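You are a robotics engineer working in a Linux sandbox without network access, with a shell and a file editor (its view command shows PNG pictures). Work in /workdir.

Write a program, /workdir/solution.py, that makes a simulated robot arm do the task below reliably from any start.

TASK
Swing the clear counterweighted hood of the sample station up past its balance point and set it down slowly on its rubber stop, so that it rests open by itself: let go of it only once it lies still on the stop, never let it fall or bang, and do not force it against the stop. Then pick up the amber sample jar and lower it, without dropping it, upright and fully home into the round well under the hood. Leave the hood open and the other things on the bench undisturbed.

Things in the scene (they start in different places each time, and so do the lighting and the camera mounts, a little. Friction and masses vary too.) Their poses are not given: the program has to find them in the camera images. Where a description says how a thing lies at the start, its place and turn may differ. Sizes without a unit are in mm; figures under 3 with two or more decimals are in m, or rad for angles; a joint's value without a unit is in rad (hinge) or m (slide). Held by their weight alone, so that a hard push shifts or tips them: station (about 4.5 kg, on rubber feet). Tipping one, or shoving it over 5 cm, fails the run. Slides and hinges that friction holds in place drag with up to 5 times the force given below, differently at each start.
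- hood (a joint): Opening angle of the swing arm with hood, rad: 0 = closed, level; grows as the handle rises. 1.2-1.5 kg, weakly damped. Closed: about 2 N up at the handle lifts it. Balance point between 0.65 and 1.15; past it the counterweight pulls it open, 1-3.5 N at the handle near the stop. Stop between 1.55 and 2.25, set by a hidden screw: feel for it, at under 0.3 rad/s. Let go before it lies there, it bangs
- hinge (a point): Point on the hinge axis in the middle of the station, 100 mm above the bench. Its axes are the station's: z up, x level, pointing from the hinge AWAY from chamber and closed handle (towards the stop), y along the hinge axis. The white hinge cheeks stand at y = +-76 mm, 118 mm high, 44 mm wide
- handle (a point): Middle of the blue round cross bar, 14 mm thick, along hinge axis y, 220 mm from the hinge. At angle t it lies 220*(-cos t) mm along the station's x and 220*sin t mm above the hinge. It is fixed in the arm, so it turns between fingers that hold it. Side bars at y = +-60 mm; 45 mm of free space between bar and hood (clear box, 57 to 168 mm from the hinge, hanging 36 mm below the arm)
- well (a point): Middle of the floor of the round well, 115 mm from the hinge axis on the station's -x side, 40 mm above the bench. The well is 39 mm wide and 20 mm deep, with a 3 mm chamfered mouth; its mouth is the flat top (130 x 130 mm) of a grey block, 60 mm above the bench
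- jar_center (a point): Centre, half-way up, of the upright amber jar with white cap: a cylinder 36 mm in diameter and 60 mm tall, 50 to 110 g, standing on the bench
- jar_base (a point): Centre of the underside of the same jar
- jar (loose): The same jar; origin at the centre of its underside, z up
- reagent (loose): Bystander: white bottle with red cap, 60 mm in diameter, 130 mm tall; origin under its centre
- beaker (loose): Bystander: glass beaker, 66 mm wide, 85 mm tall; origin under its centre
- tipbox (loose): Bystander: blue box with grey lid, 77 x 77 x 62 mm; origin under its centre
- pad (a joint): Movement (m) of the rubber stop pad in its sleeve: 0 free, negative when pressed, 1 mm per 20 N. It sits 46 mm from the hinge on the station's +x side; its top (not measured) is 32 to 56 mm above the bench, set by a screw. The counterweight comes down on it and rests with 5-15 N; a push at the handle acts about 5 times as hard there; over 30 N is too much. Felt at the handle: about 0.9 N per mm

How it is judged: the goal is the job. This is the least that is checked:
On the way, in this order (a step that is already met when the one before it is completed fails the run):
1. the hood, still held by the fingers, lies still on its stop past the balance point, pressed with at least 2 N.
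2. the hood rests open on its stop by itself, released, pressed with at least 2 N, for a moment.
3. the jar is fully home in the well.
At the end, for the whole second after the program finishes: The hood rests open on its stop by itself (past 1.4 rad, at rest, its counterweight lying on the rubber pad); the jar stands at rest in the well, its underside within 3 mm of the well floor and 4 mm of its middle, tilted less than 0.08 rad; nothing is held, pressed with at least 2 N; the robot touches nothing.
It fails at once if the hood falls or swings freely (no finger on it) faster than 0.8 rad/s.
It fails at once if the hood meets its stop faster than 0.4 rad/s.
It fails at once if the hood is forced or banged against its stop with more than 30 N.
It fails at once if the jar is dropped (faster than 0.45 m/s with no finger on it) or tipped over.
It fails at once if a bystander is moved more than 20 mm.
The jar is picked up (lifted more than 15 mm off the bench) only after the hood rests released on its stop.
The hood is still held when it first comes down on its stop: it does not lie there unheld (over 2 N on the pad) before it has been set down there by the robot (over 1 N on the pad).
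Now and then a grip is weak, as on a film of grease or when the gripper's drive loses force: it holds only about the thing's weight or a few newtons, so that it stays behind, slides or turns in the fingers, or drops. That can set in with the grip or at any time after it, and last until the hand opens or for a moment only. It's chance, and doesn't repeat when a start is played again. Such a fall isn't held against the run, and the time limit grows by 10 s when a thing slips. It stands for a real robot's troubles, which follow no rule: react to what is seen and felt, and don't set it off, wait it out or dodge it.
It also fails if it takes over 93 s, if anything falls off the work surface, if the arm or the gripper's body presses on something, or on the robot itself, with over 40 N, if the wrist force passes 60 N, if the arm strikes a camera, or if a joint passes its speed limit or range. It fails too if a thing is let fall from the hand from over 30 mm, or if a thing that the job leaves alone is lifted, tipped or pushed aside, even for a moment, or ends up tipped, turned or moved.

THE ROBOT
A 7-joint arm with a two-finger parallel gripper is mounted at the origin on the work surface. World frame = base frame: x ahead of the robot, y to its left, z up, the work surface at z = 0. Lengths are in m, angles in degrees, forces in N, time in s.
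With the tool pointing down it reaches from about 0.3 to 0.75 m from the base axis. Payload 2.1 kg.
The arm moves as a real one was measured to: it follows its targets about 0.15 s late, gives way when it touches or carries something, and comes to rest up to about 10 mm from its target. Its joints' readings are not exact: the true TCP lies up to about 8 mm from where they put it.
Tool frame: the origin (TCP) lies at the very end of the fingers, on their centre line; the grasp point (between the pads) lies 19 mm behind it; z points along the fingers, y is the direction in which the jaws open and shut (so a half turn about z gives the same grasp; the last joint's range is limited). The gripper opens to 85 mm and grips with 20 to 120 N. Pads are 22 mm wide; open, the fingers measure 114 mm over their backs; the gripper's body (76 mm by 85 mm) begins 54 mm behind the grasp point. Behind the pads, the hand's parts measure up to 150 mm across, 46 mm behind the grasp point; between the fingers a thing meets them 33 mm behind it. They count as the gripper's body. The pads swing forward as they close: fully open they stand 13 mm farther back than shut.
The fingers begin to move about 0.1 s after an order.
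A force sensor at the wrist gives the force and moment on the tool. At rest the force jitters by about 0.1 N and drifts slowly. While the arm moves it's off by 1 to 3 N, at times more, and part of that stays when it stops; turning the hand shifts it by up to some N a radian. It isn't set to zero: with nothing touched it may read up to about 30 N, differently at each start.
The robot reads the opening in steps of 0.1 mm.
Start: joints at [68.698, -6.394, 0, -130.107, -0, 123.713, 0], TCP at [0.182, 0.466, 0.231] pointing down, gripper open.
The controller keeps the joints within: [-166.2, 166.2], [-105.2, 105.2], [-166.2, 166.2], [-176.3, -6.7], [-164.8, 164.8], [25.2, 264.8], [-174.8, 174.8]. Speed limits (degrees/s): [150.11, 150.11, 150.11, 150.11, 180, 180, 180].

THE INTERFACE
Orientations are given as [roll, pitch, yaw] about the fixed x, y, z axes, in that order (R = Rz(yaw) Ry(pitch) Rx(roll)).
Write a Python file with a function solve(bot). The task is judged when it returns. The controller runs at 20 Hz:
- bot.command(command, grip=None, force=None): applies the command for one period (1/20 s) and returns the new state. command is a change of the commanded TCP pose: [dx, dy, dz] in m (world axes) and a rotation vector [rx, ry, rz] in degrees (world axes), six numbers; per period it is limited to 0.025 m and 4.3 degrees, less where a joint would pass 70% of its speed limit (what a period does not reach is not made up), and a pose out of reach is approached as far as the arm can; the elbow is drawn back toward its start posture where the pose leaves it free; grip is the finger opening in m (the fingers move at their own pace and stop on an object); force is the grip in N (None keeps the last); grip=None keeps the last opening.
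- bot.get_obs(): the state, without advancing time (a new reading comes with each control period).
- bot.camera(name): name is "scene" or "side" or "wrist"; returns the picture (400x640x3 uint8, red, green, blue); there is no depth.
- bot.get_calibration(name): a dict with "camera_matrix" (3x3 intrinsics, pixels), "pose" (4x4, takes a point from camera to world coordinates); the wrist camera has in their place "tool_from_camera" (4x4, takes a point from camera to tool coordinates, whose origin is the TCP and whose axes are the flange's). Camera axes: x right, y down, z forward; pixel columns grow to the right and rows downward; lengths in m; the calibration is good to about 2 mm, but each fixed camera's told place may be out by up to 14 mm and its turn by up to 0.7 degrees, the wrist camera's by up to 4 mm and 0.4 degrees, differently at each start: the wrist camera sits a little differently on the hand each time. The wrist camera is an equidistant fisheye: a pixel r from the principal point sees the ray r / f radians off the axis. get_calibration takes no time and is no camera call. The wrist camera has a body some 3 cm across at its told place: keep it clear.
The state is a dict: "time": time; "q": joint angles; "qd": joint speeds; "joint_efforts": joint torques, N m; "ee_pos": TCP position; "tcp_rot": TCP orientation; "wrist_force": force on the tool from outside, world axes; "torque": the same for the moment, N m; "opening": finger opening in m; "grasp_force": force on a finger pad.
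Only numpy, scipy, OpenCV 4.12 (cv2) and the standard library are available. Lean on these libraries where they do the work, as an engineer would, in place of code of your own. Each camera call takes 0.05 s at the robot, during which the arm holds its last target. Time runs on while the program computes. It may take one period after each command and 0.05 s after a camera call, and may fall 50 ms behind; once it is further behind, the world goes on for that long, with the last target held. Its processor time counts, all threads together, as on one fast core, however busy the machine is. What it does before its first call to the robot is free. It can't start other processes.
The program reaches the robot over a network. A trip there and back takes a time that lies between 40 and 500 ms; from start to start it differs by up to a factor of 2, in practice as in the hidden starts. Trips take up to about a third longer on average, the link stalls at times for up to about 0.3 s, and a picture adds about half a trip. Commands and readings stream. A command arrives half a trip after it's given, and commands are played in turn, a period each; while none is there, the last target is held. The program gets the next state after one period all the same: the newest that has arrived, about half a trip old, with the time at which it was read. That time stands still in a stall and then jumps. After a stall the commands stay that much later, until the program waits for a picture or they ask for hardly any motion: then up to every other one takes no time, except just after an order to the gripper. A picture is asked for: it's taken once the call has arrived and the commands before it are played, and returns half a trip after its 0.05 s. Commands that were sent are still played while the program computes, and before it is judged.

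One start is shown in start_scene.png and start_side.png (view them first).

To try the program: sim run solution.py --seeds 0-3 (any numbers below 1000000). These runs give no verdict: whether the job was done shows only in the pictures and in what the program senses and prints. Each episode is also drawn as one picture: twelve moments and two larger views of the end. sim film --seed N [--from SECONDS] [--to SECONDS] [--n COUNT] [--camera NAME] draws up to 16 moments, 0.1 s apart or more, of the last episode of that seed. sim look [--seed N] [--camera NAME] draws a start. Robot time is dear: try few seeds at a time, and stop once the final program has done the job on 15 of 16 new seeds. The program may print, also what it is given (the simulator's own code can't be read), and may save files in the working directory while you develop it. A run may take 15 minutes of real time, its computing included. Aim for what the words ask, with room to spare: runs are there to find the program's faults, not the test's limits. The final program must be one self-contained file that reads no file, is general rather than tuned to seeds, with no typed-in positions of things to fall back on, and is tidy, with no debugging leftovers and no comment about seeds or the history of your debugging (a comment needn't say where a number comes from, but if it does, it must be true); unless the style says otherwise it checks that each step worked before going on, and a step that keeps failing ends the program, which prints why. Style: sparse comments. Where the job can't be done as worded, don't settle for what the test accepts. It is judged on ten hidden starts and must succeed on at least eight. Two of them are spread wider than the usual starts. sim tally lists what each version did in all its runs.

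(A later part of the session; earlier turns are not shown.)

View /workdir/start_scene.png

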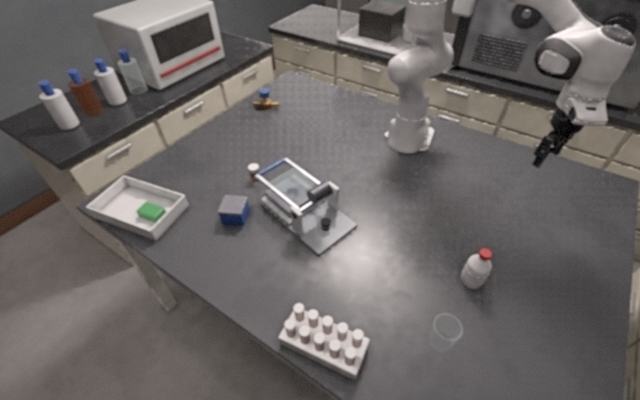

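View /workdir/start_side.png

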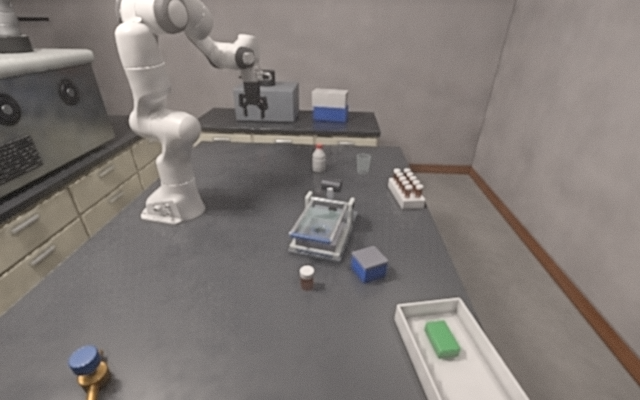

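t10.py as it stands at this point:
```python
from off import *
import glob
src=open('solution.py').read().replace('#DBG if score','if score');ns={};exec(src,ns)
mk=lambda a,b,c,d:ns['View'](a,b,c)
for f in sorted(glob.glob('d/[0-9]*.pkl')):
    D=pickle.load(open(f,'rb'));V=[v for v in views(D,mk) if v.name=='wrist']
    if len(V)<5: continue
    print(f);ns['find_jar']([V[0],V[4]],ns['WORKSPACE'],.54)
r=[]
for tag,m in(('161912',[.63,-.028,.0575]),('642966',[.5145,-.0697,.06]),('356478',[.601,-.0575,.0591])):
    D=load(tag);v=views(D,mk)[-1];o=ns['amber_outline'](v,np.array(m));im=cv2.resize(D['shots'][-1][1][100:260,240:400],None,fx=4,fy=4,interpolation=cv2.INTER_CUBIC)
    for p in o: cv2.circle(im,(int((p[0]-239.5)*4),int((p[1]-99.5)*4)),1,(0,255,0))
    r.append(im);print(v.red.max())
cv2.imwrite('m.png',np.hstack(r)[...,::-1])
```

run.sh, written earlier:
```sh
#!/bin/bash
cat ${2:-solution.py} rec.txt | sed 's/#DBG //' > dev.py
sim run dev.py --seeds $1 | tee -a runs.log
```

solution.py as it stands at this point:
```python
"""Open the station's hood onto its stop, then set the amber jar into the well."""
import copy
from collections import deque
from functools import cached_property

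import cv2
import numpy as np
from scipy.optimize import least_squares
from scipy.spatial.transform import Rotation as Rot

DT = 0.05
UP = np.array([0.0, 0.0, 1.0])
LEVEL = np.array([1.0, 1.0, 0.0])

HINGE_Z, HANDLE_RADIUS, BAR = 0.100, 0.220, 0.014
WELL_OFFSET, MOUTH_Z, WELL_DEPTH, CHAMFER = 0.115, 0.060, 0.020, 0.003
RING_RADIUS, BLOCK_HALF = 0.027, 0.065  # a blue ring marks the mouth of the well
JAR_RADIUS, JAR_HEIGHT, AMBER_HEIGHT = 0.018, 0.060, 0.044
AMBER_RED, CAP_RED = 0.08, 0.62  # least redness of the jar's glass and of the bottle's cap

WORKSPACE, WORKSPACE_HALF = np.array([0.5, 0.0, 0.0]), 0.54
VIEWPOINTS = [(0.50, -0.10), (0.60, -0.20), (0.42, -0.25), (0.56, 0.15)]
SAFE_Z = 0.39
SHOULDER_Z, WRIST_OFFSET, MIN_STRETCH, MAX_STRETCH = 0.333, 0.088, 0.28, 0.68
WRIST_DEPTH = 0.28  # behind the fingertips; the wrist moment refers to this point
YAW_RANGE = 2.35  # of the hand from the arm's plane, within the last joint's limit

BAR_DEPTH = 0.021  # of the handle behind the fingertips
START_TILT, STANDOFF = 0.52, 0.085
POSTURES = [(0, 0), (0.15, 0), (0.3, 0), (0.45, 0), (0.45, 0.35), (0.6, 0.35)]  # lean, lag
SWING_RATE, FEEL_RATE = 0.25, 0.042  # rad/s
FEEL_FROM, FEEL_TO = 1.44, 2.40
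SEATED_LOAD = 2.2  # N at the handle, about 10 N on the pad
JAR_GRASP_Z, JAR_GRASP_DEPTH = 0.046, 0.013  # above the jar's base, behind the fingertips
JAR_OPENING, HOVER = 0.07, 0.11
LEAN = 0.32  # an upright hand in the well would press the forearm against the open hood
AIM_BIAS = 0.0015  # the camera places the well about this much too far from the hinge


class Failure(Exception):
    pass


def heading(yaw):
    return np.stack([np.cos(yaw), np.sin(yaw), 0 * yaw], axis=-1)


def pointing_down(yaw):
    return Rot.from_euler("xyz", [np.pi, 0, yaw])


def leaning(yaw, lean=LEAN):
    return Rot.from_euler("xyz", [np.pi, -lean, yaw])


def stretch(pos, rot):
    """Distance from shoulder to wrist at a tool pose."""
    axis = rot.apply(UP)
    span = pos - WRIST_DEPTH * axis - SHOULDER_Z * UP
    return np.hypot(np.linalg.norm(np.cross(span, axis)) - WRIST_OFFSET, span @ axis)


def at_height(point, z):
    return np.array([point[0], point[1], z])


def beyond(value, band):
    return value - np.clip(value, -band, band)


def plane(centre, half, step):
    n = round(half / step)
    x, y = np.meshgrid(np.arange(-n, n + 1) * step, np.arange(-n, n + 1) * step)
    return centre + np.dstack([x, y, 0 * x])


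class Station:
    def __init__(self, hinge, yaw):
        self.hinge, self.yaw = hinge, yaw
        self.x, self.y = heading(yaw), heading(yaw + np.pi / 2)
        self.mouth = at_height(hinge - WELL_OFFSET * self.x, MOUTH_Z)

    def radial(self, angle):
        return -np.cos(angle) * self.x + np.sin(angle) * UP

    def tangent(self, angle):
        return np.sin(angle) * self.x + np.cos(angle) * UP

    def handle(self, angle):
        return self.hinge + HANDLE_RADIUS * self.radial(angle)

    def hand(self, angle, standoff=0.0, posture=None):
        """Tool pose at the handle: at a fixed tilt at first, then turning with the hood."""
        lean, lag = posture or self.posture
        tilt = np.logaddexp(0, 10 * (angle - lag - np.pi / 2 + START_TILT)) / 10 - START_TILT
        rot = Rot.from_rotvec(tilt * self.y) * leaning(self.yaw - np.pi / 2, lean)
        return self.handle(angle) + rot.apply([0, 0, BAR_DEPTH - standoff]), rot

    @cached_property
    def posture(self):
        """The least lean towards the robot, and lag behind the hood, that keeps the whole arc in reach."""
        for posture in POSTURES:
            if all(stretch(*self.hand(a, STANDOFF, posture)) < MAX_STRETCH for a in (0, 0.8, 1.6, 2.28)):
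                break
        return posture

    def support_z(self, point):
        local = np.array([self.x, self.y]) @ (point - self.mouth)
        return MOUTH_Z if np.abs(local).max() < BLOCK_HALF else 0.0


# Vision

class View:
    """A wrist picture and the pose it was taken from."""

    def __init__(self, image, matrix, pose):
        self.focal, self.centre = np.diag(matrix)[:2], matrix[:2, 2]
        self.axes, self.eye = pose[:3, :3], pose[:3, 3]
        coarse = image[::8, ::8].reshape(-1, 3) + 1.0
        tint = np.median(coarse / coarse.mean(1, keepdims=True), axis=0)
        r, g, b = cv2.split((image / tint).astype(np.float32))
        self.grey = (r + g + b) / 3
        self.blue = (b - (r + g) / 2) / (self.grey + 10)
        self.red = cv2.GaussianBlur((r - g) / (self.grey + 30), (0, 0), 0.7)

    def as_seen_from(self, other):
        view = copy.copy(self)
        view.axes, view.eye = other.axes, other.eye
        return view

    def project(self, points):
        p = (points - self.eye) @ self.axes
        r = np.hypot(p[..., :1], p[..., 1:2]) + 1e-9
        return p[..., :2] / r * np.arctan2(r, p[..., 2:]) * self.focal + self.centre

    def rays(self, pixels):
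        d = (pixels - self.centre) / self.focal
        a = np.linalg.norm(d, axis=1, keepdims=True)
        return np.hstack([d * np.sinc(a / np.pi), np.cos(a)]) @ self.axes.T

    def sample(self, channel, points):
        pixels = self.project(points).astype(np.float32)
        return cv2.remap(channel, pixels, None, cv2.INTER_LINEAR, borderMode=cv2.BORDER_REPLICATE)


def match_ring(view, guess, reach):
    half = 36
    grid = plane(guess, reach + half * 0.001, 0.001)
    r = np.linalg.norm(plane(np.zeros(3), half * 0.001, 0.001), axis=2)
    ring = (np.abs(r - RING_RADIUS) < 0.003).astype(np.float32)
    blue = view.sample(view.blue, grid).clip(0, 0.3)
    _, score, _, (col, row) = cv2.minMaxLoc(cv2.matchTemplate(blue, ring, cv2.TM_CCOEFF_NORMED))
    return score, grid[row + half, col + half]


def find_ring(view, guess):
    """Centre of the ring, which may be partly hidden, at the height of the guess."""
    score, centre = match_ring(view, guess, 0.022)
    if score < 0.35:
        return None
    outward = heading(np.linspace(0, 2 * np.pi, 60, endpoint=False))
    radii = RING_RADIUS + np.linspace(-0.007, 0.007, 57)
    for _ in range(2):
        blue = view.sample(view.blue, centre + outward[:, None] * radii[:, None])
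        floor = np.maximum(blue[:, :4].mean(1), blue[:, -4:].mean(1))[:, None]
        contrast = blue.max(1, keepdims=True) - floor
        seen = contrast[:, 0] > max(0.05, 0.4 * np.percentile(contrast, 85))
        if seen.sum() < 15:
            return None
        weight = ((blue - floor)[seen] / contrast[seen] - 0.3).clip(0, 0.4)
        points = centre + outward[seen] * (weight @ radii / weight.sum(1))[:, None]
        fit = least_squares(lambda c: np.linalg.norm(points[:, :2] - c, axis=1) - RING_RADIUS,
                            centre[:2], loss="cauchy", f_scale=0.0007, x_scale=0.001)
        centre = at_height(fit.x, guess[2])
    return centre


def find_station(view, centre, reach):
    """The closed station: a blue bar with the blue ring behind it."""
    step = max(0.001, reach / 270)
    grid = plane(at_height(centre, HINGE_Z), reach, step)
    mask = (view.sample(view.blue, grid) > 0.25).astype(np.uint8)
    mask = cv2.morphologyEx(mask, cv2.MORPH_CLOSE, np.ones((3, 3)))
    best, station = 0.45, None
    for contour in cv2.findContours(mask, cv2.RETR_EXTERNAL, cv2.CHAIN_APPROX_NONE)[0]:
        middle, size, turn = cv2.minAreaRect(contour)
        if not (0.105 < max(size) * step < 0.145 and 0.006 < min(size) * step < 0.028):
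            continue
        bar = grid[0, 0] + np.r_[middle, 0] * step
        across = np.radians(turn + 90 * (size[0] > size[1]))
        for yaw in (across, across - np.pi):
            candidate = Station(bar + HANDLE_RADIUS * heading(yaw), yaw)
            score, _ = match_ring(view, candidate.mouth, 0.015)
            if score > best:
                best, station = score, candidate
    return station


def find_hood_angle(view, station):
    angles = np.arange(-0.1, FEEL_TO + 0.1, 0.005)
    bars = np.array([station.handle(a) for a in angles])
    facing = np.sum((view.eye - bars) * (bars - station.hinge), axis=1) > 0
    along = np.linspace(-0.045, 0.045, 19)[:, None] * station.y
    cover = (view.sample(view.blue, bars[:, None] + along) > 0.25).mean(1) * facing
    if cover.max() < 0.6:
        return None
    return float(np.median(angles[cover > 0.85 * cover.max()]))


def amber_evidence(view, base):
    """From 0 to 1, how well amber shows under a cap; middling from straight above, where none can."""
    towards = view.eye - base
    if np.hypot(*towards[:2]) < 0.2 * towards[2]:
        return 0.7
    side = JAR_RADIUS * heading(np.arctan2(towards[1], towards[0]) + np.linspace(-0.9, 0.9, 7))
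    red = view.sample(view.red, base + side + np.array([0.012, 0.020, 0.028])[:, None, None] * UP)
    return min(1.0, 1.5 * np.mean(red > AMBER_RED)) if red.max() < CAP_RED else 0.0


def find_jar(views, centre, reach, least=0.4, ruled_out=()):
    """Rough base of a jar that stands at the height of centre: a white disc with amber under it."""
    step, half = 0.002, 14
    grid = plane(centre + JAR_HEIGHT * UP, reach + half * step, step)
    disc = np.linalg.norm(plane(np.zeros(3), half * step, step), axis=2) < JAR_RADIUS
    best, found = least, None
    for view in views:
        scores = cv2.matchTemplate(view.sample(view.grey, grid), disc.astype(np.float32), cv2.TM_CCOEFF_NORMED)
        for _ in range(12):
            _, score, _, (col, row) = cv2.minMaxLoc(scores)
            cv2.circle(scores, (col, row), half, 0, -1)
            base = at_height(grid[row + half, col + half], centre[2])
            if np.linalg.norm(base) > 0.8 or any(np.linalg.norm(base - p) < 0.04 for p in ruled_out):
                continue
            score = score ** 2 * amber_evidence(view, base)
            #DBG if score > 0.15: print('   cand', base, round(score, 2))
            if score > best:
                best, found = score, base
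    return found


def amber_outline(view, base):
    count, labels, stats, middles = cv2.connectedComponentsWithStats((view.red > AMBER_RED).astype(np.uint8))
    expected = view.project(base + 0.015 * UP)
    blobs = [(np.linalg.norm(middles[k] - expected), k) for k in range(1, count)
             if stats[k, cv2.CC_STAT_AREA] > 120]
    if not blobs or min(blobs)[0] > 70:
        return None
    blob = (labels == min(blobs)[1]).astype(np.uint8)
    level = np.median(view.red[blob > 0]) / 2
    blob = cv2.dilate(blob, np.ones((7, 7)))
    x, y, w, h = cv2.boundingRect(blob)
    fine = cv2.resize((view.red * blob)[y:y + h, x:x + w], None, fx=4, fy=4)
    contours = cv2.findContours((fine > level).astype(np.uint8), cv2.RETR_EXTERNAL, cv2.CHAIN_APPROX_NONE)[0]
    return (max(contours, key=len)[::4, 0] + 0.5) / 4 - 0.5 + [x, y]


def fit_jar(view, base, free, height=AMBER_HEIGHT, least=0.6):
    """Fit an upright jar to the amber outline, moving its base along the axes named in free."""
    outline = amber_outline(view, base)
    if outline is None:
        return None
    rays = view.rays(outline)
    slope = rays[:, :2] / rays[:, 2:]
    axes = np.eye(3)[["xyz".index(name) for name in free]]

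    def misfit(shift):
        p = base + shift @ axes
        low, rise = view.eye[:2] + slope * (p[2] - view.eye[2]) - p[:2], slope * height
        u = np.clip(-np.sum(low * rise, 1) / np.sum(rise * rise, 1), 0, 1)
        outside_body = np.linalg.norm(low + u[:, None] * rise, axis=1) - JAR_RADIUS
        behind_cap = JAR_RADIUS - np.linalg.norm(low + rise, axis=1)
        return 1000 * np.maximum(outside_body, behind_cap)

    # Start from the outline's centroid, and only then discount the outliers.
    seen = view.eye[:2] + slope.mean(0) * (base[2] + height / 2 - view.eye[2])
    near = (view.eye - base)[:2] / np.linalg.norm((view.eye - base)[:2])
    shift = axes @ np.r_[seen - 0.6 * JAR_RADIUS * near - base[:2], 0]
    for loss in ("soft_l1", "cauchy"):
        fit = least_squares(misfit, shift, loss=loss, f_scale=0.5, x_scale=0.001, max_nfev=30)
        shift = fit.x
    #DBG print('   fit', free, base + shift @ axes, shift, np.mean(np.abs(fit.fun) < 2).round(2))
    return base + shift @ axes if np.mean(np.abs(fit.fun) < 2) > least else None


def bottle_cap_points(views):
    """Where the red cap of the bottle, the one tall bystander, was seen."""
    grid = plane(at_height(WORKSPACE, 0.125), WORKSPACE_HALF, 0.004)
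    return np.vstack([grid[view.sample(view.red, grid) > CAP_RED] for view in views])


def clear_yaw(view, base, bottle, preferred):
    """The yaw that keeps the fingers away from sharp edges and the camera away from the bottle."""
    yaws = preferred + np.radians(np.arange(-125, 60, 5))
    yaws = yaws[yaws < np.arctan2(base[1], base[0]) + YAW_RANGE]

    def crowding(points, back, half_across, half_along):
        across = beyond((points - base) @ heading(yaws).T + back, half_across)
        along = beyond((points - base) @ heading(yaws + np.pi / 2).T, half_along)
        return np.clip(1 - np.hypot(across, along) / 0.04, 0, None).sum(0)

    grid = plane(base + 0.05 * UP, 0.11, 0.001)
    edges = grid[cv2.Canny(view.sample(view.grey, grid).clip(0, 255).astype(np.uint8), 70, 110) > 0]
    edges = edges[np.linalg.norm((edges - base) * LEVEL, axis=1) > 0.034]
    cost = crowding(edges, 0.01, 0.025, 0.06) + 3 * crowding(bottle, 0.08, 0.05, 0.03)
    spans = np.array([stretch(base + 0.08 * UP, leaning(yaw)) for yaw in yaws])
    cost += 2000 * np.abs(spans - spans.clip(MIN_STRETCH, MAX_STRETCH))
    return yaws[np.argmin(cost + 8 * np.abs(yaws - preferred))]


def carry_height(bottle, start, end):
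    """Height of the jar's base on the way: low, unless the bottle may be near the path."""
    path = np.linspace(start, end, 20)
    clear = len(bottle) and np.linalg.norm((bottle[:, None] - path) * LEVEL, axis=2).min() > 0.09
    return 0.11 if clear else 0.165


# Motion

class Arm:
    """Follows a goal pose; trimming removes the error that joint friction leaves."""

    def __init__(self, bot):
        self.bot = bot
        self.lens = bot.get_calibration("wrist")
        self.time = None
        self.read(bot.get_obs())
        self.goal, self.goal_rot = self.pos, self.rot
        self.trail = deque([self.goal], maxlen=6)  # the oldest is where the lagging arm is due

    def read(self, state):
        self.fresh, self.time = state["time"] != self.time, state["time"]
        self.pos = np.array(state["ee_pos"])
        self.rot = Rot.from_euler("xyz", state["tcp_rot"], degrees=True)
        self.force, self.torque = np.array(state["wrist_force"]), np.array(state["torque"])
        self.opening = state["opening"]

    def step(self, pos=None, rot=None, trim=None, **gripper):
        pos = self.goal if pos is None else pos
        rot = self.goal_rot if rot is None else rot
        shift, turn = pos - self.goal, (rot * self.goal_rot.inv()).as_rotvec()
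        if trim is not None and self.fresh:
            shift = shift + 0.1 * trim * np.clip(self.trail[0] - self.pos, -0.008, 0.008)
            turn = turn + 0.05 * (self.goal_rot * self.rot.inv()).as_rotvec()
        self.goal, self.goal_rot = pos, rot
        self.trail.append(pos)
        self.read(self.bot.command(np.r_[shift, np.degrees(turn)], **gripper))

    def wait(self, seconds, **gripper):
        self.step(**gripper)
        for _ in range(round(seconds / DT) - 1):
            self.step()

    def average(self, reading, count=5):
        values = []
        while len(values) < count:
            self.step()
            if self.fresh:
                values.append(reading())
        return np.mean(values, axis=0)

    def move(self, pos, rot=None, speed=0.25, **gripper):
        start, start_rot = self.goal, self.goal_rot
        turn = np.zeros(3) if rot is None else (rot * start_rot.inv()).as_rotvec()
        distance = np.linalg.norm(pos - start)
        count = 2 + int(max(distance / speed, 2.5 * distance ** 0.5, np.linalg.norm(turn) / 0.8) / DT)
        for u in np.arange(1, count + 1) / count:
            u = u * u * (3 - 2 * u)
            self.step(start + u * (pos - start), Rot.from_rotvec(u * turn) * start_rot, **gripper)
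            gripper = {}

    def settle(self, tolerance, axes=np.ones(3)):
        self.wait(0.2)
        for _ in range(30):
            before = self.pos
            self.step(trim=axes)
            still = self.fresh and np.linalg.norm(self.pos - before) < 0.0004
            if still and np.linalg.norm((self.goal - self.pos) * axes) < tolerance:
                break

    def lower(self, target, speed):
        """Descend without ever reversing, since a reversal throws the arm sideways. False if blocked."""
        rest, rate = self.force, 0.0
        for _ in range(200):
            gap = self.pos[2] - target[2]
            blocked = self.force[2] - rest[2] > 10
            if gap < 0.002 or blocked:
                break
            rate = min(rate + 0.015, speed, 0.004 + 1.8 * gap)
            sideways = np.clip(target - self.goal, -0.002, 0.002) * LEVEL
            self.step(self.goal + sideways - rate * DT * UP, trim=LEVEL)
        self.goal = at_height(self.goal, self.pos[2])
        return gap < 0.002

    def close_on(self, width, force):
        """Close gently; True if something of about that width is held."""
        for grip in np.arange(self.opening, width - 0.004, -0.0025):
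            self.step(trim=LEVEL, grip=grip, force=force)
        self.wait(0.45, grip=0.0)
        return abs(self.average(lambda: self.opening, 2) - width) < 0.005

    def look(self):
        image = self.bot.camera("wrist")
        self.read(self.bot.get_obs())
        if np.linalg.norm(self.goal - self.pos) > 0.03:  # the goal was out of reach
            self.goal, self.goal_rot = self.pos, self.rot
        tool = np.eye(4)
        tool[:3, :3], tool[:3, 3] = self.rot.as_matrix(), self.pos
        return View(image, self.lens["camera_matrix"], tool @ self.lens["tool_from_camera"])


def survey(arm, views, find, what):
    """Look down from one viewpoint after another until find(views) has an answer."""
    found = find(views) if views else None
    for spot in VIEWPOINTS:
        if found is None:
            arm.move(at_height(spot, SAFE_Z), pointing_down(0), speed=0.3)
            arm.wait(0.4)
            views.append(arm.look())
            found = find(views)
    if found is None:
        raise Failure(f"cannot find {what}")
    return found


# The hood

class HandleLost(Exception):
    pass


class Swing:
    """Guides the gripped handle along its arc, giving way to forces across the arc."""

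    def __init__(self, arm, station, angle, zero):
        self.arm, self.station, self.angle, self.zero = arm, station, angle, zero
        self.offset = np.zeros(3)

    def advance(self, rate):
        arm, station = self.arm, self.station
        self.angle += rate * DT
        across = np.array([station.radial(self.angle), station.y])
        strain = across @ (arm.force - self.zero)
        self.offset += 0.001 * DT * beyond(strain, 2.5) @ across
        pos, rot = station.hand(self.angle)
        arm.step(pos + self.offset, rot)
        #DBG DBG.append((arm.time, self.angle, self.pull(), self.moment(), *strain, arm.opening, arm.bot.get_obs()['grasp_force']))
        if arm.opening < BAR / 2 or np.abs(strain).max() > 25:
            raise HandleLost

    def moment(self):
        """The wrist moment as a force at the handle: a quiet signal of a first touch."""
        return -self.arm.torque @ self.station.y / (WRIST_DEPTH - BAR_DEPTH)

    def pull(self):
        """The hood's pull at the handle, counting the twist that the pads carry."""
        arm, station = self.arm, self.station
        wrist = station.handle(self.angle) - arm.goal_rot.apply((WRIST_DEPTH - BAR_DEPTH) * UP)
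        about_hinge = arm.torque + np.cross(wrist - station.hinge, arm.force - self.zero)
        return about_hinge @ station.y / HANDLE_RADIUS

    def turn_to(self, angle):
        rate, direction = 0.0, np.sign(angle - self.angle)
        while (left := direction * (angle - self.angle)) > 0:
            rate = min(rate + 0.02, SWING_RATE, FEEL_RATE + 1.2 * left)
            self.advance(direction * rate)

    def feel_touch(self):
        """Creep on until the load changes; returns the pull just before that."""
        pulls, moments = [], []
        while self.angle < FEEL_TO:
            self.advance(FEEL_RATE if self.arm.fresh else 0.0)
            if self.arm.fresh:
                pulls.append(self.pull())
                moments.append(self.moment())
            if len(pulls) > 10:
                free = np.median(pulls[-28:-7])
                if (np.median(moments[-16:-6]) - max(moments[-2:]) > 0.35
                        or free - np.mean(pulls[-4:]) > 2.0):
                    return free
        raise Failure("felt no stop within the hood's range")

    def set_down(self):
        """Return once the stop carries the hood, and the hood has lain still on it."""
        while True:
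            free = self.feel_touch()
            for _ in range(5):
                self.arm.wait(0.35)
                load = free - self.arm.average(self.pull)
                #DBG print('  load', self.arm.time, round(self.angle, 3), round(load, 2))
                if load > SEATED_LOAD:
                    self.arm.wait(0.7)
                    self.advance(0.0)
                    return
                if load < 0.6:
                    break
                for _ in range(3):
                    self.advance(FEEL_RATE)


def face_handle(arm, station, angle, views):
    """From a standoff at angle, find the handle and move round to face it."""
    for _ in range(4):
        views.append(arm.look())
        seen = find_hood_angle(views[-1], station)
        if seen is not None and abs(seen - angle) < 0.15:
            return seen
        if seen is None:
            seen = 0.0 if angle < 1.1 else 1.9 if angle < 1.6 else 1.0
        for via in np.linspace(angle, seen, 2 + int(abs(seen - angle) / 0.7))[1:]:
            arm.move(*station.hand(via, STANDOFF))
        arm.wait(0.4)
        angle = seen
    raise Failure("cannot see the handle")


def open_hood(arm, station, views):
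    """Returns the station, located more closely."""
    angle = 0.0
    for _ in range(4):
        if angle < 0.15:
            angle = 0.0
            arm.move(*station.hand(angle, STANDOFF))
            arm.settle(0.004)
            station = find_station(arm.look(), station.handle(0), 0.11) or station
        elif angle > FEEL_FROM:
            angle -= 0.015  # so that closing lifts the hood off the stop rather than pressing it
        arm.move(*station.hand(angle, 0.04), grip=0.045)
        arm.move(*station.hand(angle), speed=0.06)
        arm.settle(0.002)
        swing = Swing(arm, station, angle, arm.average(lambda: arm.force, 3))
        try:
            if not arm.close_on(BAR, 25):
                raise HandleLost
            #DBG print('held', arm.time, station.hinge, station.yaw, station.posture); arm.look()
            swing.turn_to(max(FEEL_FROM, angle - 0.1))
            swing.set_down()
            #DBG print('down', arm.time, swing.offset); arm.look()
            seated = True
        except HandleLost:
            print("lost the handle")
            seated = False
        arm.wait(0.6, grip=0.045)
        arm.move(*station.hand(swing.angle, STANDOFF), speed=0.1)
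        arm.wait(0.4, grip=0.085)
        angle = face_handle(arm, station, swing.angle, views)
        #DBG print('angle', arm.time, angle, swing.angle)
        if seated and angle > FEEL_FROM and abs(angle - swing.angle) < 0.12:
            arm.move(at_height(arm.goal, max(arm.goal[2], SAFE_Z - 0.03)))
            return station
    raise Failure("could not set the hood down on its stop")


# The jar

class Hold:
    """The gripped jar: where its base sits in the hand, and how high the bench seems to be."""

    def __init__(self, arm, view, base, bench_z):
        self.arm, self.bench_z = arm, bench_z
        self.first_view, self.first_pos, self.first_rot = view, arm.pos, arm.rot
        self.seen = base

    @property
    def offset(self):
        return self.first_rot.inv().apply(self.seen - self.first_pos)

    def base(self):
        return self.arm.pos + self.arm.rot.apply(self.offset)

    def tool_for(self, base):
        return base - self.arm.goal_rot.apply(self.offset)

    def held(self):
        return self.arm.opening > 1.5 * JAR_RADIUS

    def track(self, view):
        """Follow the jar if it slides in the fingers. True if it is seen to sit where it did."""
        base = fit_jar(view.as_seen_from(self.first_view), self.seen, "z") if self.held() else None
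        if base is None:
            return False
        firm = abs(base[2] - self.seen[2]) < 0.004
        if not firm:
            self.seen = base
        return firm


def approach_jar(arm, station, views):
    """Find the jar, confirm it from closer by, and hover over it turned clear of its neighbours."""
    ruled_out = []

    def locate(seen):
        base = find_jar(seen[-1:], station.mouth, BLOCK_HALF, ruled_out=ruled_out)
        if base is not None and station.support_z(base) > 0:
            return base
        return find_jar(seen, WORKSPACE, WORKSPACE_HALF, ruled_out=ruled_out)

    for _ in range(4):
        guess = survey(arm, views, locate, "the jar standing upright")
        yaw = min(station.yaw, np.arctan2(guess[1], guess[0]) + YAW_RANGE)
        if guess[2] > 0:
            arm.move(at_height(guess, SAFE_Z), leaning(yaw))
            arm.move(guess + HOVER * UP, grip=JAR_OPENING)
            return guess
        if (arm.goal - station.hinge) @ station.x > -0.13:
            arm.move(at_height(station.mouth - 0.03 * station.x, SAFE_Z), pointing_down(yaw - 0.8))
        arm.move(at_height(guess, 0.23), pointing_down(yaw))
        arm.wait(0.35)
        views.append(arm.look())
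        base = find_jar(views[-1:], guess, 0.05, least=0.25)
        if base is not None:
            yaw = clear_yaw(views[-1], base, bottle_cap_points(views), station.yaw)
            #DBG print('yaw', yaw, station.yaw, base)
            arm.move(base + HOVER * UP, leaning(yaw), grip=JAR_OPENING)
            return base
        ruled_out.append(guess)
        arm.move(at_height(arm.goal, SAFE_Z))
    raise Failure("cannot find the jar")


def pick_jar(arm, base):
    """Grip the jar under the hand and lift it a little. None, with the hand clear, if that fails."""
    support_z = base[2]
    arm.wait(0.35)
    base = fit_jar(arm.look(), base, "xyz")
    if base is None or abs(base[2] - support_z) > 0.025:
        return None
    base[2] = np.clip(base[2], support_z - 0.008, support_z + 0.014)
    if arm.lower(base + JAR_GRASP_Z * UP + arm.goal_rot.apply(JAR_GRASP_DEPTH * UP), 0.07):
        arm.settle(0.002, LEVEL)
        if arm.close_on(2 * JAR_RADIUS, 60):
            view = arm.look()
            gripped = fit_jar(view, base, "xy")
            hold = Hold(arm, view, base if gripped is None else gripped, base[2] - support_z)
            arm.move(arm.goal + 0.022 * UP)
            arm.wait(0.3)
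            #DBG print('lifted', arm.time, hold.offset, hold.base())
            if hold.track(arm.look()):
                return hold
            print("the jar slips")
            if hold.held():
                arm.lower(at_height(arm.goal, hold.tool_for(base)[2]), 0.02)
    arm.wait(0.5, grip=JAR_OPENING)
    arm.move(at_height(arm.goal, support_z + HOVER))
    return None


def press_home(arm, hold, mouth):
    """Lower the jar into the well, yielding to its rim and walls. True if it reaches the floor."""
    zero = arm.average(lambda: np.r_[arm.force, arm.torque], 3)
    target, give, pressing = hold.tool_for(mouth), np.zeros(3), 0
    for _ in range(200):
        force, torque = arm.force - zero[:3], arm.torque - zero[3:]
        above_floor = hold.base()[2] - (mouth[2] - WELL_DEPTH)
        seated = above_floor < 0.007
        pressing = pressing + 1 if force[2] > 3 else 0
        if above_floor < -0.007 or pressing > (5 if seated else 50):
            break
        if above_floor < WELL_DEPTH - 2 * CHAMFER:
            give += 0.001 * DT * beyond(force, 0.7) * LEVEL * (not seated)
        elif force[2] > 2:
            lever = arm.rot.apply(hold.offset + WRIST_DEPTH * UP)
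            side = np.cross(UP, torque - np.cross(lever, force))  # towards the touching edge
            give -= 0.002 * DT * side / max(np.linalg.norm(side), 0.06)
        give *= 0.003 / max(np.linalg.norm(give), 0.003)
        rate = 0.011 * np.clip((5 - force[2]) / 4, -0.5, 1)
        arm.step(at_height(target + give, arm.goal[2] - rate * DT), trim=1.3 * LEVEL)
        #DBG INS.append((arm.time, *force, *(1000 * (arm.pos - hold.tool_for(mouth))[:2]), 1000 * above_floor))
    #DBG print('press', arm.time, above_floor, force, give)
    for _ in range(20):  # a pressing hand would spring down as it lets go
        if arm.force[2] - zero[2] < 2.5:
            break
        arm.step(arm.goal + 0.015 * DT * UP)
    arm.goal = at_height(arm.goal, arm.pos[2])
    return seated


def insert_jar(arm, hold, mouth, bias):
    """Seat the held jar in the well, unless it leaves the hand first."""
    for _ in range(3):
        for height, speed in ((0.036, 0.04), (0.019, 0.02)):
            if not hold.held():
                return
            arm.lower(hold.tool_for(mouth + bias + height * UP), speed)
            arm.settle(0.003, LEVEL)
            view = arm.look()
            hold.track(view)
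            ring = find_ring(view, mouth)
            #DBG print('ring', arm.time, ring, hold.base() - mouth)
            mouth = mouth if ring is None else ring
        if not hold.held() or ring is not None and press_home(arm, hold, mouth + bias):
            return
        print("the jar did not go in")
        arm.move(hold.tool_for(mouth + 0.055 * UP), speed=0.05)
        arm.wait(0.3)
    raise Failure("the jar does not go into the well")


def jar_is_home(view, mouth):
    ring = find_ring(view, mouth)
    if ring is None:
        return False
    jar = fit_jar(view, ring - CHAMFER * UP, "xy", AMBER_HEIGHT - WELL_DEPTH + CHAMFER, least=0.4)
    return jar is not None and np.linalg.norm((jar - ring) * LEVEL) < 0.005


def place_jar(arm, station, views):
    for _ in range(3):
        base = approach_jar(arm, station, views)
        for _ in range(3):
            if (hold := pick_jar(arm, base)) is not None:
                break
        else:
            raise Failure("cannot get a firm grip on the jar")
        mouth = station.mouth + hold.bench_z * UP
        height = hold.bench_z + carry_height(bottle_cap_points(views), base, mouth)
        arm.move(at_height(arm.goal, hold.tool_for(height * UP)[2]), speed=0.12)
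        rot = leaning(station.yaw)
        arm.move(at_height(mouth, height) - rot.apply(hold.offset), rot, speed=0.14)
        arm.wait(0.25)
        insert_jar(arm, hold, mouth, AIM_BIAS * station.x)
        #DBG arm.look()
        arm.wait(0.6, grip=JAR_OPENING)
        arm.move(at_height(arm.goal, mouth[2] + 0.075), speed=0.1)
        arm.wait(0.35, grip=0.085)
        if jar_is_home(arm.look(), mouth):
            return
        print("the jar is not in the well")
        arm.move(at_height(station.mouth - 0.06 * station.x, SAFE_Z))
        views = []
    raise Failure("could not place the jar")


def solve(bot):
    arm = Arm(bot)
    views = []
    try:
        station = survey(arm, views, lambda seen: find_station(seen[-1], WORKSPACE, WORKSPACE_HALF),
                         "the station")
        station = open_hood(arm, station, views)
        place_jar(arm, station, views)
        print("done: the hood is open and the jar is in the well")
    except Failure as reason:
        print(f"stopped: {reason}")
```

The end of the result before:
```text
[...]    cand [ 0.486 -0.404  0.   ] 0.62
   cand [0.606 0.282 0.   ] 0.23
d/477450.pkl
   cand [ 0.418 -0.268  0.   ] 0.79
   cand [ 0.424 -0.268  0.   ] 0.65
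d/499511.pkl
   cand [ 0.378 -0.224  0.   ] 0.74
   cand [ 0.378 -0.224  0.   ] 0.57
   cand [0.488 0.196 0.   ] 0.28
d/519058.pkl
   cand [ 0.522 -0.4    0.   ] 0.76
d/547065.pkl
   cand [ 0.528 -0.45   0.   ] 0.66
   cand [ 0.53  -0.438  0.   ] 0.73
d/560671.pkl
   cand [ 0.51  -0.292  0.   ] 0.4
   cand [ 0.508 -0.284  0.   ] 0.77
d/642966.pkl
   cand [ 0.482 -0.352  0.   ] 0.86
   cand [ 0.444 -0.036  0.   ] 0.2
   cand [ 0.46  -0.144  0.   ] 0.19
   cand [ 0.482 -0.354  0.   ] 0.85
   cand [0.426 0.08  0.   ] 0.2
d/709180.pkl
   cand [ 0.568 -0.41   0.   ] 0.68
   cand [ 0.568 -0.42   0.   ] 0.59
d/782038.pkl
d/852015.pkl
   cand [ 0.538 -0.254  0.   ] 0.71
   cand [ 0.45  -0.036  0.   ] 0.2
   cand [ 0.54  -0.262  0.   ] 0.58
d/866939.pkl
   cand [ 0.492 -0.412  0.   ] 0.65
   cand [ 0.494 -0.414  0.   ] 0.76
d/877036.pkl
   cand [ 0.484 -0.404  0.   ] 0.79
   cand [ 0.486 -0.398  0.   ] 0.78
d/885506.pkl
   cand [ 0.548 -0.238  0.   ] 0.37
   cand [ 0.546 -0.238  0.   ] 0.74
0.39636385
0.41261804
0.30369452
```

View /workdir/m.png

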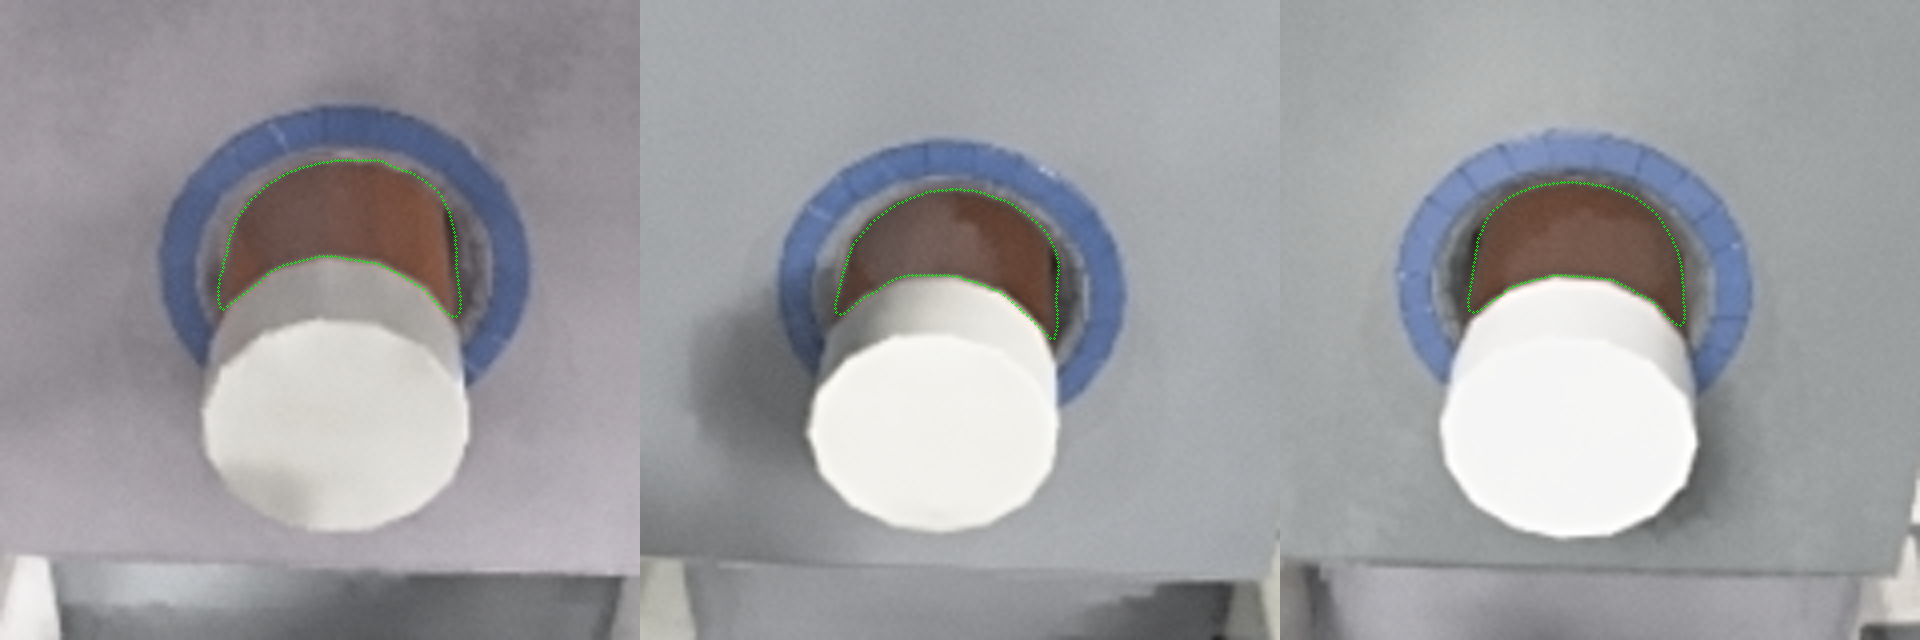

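```bash
cd /workdir; python3 - <<'E'
s=open('solution.py').read()
def rep(a,b):
    global s
    assert s.count(a)==1,a
    s=s.replace(a,b)
rep('''    if np.hypot(*towards[:2]) < 0.2 * towards[2]:
        return 0.7
''','''    least = 0.7 if np.hypot(*towards[:2]) < 0.35 * towards[2] else 0.0
''')
rep("return min(1.0, 1.5 * np.mean(red > AMBER_RED)) if","return np.clip(1.5 * np.mean(red > AMBER_RED), least, 1) if")
rep("middling from straight above, where none can","at least middling from above, where little can")
rep("least=0.25","least=0.3")
a=s.index('\n    def locate(seen)');b=s.index('        if (arm.goal - station.hinge)')
s=s[:a]+'''    for _ in range(4):
        guess = survey(arm, views, lambda seen: find_jar(seen, WORKSPACE, WORKSPACE_HALF, ruled_out=ruled_out),
                       "the jar standing upright")
        yaw = min(station.yaw, np.arctan2(guess[1], guess[0]) + YAW_RANGE)
'''+s[b:]
rep('''    def support_z(self, point):
        local = np.array([self.x, self.y]) @ (point - self.mouth)
        return MOUTH_Z if np.abs(local).max() < BLOCK_HALF else 0.0
''','''    def over_block(self, point):
        return np.abs(np.array([self.x, self.y]) @ (point - self.mouth)).max() < BLOCK_HALF
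''')
rep('''def place_jar(arm, station, views):
    for _ in range(3):
        base = approach_jar(arm, station, views)
''','''def approach_fallen_jar(arm, station):
    """Hover over a jar that has slipped from the hand, onto the block or the bench."""
    arm.move(at_height(station.mouth - 0.03 * station.x, 0.25))
    arm.wait(0.35)
    base = find_jar([arm.look()], station.mouth, BLOCK_HALF)
    if base is not None and station.over_block(base):
        arm.move(base + HOVER * UP, grip=JAR_OPENING)
        return base
    arm.move(at_height(arm.goal, SAFE_Z))
    return approach_jar(arm, station, [])


def place_jar(arm, station, views):
    for attempt in range(3):
        base = approach_fallen_jar(arm, station) if attempt else approach_jar(arm, station, views)
''')
rep('''        arm.move(at_height(station.mouth - 0.06 * station.x, SAFE_Z))
        views = []
''','')
open('solution.py','w').write(s)
E
python3 t10.py | awk '/pkl/{printf "\n%s",$0;next}{printf " %s",$NF}'; echo; ./run.sh 15 | grep -v "fit z"; ./run.sh 21-25 | grep -v "fit z"
```

```text

d/062830.pkl 0.84 0.24 0.21 0.67 0.26 0.25
d/117085.pkl 0.63 0.24 0.65 0.27
d/157032.pkl 0.59 0.63 0.21
d/161912.pkl 0.66
d/179840.pkl 0.82 0.2 0.84 0.27
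d/206562.pkl 0.69 0.65 0.33 0.26
d/356478.pkl 0.78 0.81 0.23 0.21
d/380830.pkl 0.67 0.23 0.62 0.24 0.23
d/477450.pkl 0.79 0.23 0.65
d/499511.pkl 0.74 0.57 0.28 0.25
d/519058.pkl 0.76 0.23
d/547065.pkl 0.66 0.28 0.28 0.73
d/560671.pkl 0.4 0.77
d/642966.pkl 0.86 0.2 0.19 0.19 0.85 0.2 0.2
d/709180.pkl 0.68 0.23 0.59
d/782038.pkl 0.58 0.18 0.22
d/852015.pkl 0.71 0.2 0.58 0.27
d/866939.pkl 0.65 0.2 0.76
d/877036.pkl 0.79 0.24 0.23 0.78
d/885506.pkl 0.37 0.21 0.74 0.39636385 0.41261804 0.30369452
seed 15: ran (53.42 s, 0.06 s of it while the program computed)
  peaks (forces smoothed over 0.04 s; joint_speed as a share of its limit): {'wrist_N': 13.51, 'joint_speed': 0.58}
  printed:
    held 9.4583 [0.6343 0.0012 0.1   ] 1.289958666153043 (0.45, 0)
      load 27.5 1.869 1.8
      load 28.25 1.875 2.51
    down 28.9917 [-0.0044  0.0031  0.0086]
    angle 31.2 1.8250000000000015 1.87486256856628
       cand [ 0.43  -0.224  0.   ] 0.58
       cand [0.486 0.028 0.   ] 0.18
       cand [ 0.434 -0.214  0.   ] 0.69
    yaw 1.289958666153043 1.289958666153043 [ 0.434 -0.214  0.   ]
       fit xyz [ 0.4336 -0.213   0.0056] [-0.0004  0.001   0.0056] 1.0
       fit xy [ 0.4417 -0.2132  0.0056] [ 0.0081 -0.0002] 1.0
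    lifted 40.5167 [-0.0103  0.0048  0.0185] [ 0.4494 -0.2206  0.0206]
    ring 43.5417 [ 0.6048 -0.1027  0.0656] [ 0.0026 -0.0011  0.0327]
    ring 44.85 [ 0.6051 -0.1027  0.0656] [0.0002 0.0015 0.0183]
    press 49.25 0.0014325790405385619 [-0.7619 -0.2496  4.5367] [0. 0. 0.]
       fit xy [ 0.6051 -0.1023  0.0626] [0.0008 0.0007] 0.7
    done: the hood is open and the jar is in the well
    tag 782038
seed 15 drawn, picture: /workdir/pics/film_25_15.png
1 run
seed 21: ran (52.59 s, 0.12 s of it while the program computed)
  peaks (forces smoothed over 0.04 s; joint_speed as a share of its limit): {'wrist_N': 9.9, 'joint_speed': 0.52}
  printed:
    held 9.05 [0.5295 0.1431 0.1   ] 1.329809676072771 (0.3, 0)
      load 24.7083 1.778 1.92
      load 25.4583 1.785 2.96
    down 26.2083 [-0.0039 -0.0017  0.0022]
    angle 28.4333 1.7400000000000015 1.7845625685662805
       cand [ 0.52  -0.398  0.   ] 0.83
       cand [ 0.506 -0.006  0.   ] 0.19
       cand [ 0.522 -0.392  0.   ] 0.77
       cand [ 0.522 -0.386  0.   ] 0.84
    yaw 0.8934773630741886 1.329809676072771 [ 0.522 -0.386  0.   ]
       fit xyz [ 0.5239 -0.385   0.0011] [0.0019 0.001  0.0011] 1.0
       fit xy [ 0.5269 -0.3845  0.0011] [0.003  0.0004] 0.94
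    lifted 37.4917 [-0.0122  0.0011  0.0304] [ 0.5331 -0.3908  0.0194]
    ring 42.825 [0.4947 0.0338 0.0611] [-0.0011  0.0012  0.0359]
    ring 44.4083 [0.4953 0.0344 0.0611] [-0.0014  0.0011  0.0177]
    press 48.8583 -0.0009494110464994404 [-0.6069 -0.3536  4.4725] [0. 0. 0.]
       fit xy [0.4947 0.0324 0.0581] [ 0.0008 -0.0015] 1.0
    done: the hood is open and the jar is in the well
    tag 717712
seed 22: ran (53.67 s, 0.05 s of it while the program computed)
  peaks (forces smoothed over 0.04 s; joint_speed as a share of its limit): {'wrist_N': 5.87, 'joint_speed': 0.52}
  printed:
    held 9.5333 [ 0.5446 -0.046   0.1   ] 1.6539375611884588 (0, 0)
      load 27.2667 1.852 2.51
    down 28.0 [-0.0003  0.0002  0.0031]
    angle 30.4667 1.8350000000000015 1.8517625685662802
       cand [ 0.522 -0.318  0.   ] 0.31
       cand [ 0.524 -0.316  0.   ] 0.72
       cand [0.596 0.044 0.   ] 0.22
       cand [ 0.556 -0.028  0.   ] 0.21
       cand [0.54 0.04 0.  ] 0.18
       cand [ 0.52  -0.306  0.   ] 0.9
    yaw 1.4794046359890258 1.6539375611884588 [ 0.52  -0.306  0.   ]
       fit xyz [ 0.5204 -0.303   0.0018] [0.0004 0.003  0.0018] 1.0
       fit xy [ 0.5227 -0.3013  0.0018] [0.0022 0.0017] 1.0
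    lifted 39.1 [-0.0119  0.0007  0.0309] [ 0.5317 -0.3078  0.0165]
    ring 42.6333 [ 0.5515 -0.1572  0.0618] [-0.001   0.0016  0.0338]
    ring 44.3583 [ 0.5519 -0.1568  0.0618] [-0.0028  0.0009  0.0183]
    press 49.025 -0.0001280380261003064 [-0.7621 -0.1374  5.3424] [-0.      0.0001  0.    ]
       fit xy [ 0.5526 -0.1583  0.0588] [ 0.0012 -0.0013] 1.0
    done: the hood is open and the jar is in the well
    tag 662088
seed 23: ran (54.81 s, 0.06 s of it while the program computed)
  peaks (forces smoothed over 0.04 s; joint_speed as a share of its limit): {'wrist_N': 9.29, 'joint_speed': 0.69}
  printed:
    held 8.6 [0.6335 0.1741 0.1   ] 1.3258177307567967 (0.45, 0.35)
      load 25.2417 1.814 2.64
    down 25.9833 [-0.006   0.0002  0.0067]
    angle 28.3 1.7825000000000015 1.8139625685662804
       cand [ 0.584 -0.258  0.   ] 0.48
       cand [ 0.578 -0.252  0.   ] 0.83
       cand [0.552 0.254 0.   ] 0.22
       cand [ 0.58  -0.244  0.   ] 0.78
    yaw 0.016820791761049447 1.3258177307567967 [ 0.58  -0.244  0.   ]
       fit xyz [ 0.585  -0.2465  0.005 ] [ 0.005  -0.0025  0.005 ] 1.0
       fit xy [ 0.5864 -0.248   0.005 ] [ 0.0014 -0.0015] 1.0
    lifted 38.975 [-0.0129  0.0011  0.0292] [ 0.5944 -0.2527  0.0246]
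    ring 44.2083 [0.5972 0.0708 0.065 ] [0.0013 0.0021 0.0296]
    ring 46.0083 [0.5979 0.0713 0.065 ] [-0.0022  0.0015  0.0185]
    press 50.65 -0.00045641142663309375 [-0.9508  0.1594  4.783 ] [0. 0. 0.]
       fit xy [0.5973 0.0687 0.062 ] [ 0.0006 -0.0022] 0.87
    done: the hood is open and the jar is in the well
    tag 023959
seed 24: ran (53.54 s, 0.12 s of it while the program computed)
  peaks (forces smoothed over 0.04 s; joint_speed as a share of its limit): {'wrist_N': 11.6, 'joint_speed': 0.52}
  printed:
    held 9.075 [0.5177 0.1557 0.1   ] 1.5541311967995624 (0.15, 0)
      load 26.7417 1.858 2.35
    down 27.5 [-0.0044  0.0001  0.0083]
    angle 29.9583 1.8075000000000014 1.8580625685662802
       cand [ 0.504 -0.21   0.   ] 0.75
       cand [ 0.302 -0.106  0.   ] 0.33
       cand [ 0.52  -0.108  0.   ] 0.21
       cand [ 0.508 -0.212  0.   ] 0.63
       cand [ 0.512 -0.202  0.   ] 0.88
    yaw 1.5541311967995624 1.5541311967995624 [ 0.512 -0.202  0.   ]
       fit xyz [ 0.511  -0.1992  0.0008] [-0.001   0.0028  0.0008] 1.0
       fit xy [ 0.518  -0.1969  0.0008] [0.0071 0.0022] 0.73
    lifted 38.7333 [-0.013   0.0041  0.029 ] [ 0.5259 -0.202   0.018 ]
    ring 42.675 [0.5193 0.0452 0.0608] [-0.0003  0.0009  0.0356]
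    ring 44.6167 [0.5192 0.0457 0.0608] [-0.0005  0.0012  0.0169]
    press 48.9667 0.00016262258432862137 [-0.7983 -0.3953  4.9713] [0. 0. 0.]
       fit xy [0.5195 0.0438 0.0578] [ 0.0007 -0.0017] 1.0
    done: the hood is open and the jar is in the well
    tag 213758
seed 25: ran (65.32 s, 0.05 s of it while the program computed)
  peaks (forces smoothed over 0.04 s; joint_speed as a share of its limit): {'wrist_N': 8.62, 'joint_speed': 0.5}
  printed:
    held 8.95 [0.602  0.0657 0.1   ] 1.4787496231965425 (0.15, 0)
      load 34.8333 2.198 1.14
      load 35.5833 2.205 1.79
      load 36.5833 2.211 2.18
      load 37.325 2.217 2.73
    down 37.975 [-0.0012  0.0023  0.0123]
    angle 40.3417 2.162500000000002 2.2171625685662786
       cand [ 0.406 -0.392  0.   ] 0.84
       cand [ 0.406 -0.394  0.   ] 0.71
       cand [0.638 0.348 0.   ] 0.29
       cand [ 0.412 -0.376  0.   ] 0.79
    yaw 1.4787496231965425 1.4787496231965425 [ 0.412 -0.376  0.   ]
       fit xyz [ 0.4106 -0.373   0.004 ] [-0.0014  0.003   0.004 ] 1.0
       fit xy [ 0.4161 -0.3716  0.004 ] [0.0055 0.0014] 1.0
    lifted 50.1 [-0.0101  0.004   0.027 ] [ 0.4222 -0.3787  0.0197]
    ring 55.4583 [ 0.5949 -0.0415  0.064 ] [0.0027 0.0027 0.0323]
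    ring 56.7917 [ 0.5949 -0.0409  0.064 ] [0.0015 0.0009 0.0183]
    press 61.2417 0.0005629784265410026 [-0.7981 -0.1904  5.0104] [0. 0. 0.]
       fit xy [ 0.5949 -0.0434  0.061 ] [ 0.0004 -0.0023] 1.0
    done: the hood is open and the jar is in the well
    tag 282746
seed 21 drawn, picture: /workdir/pics/film_30_21.png
seed 22 drawn, picture: /workdir/pics/film_30_22.png
seed 23 drawn, picture: /workdir/pics/film_30_23.png
seed 24 drawn, picture: /workdir/pics/film_30_24.png
seed 25 drawn, picture: /workdir/pics/film_30_25.png
5 run
```

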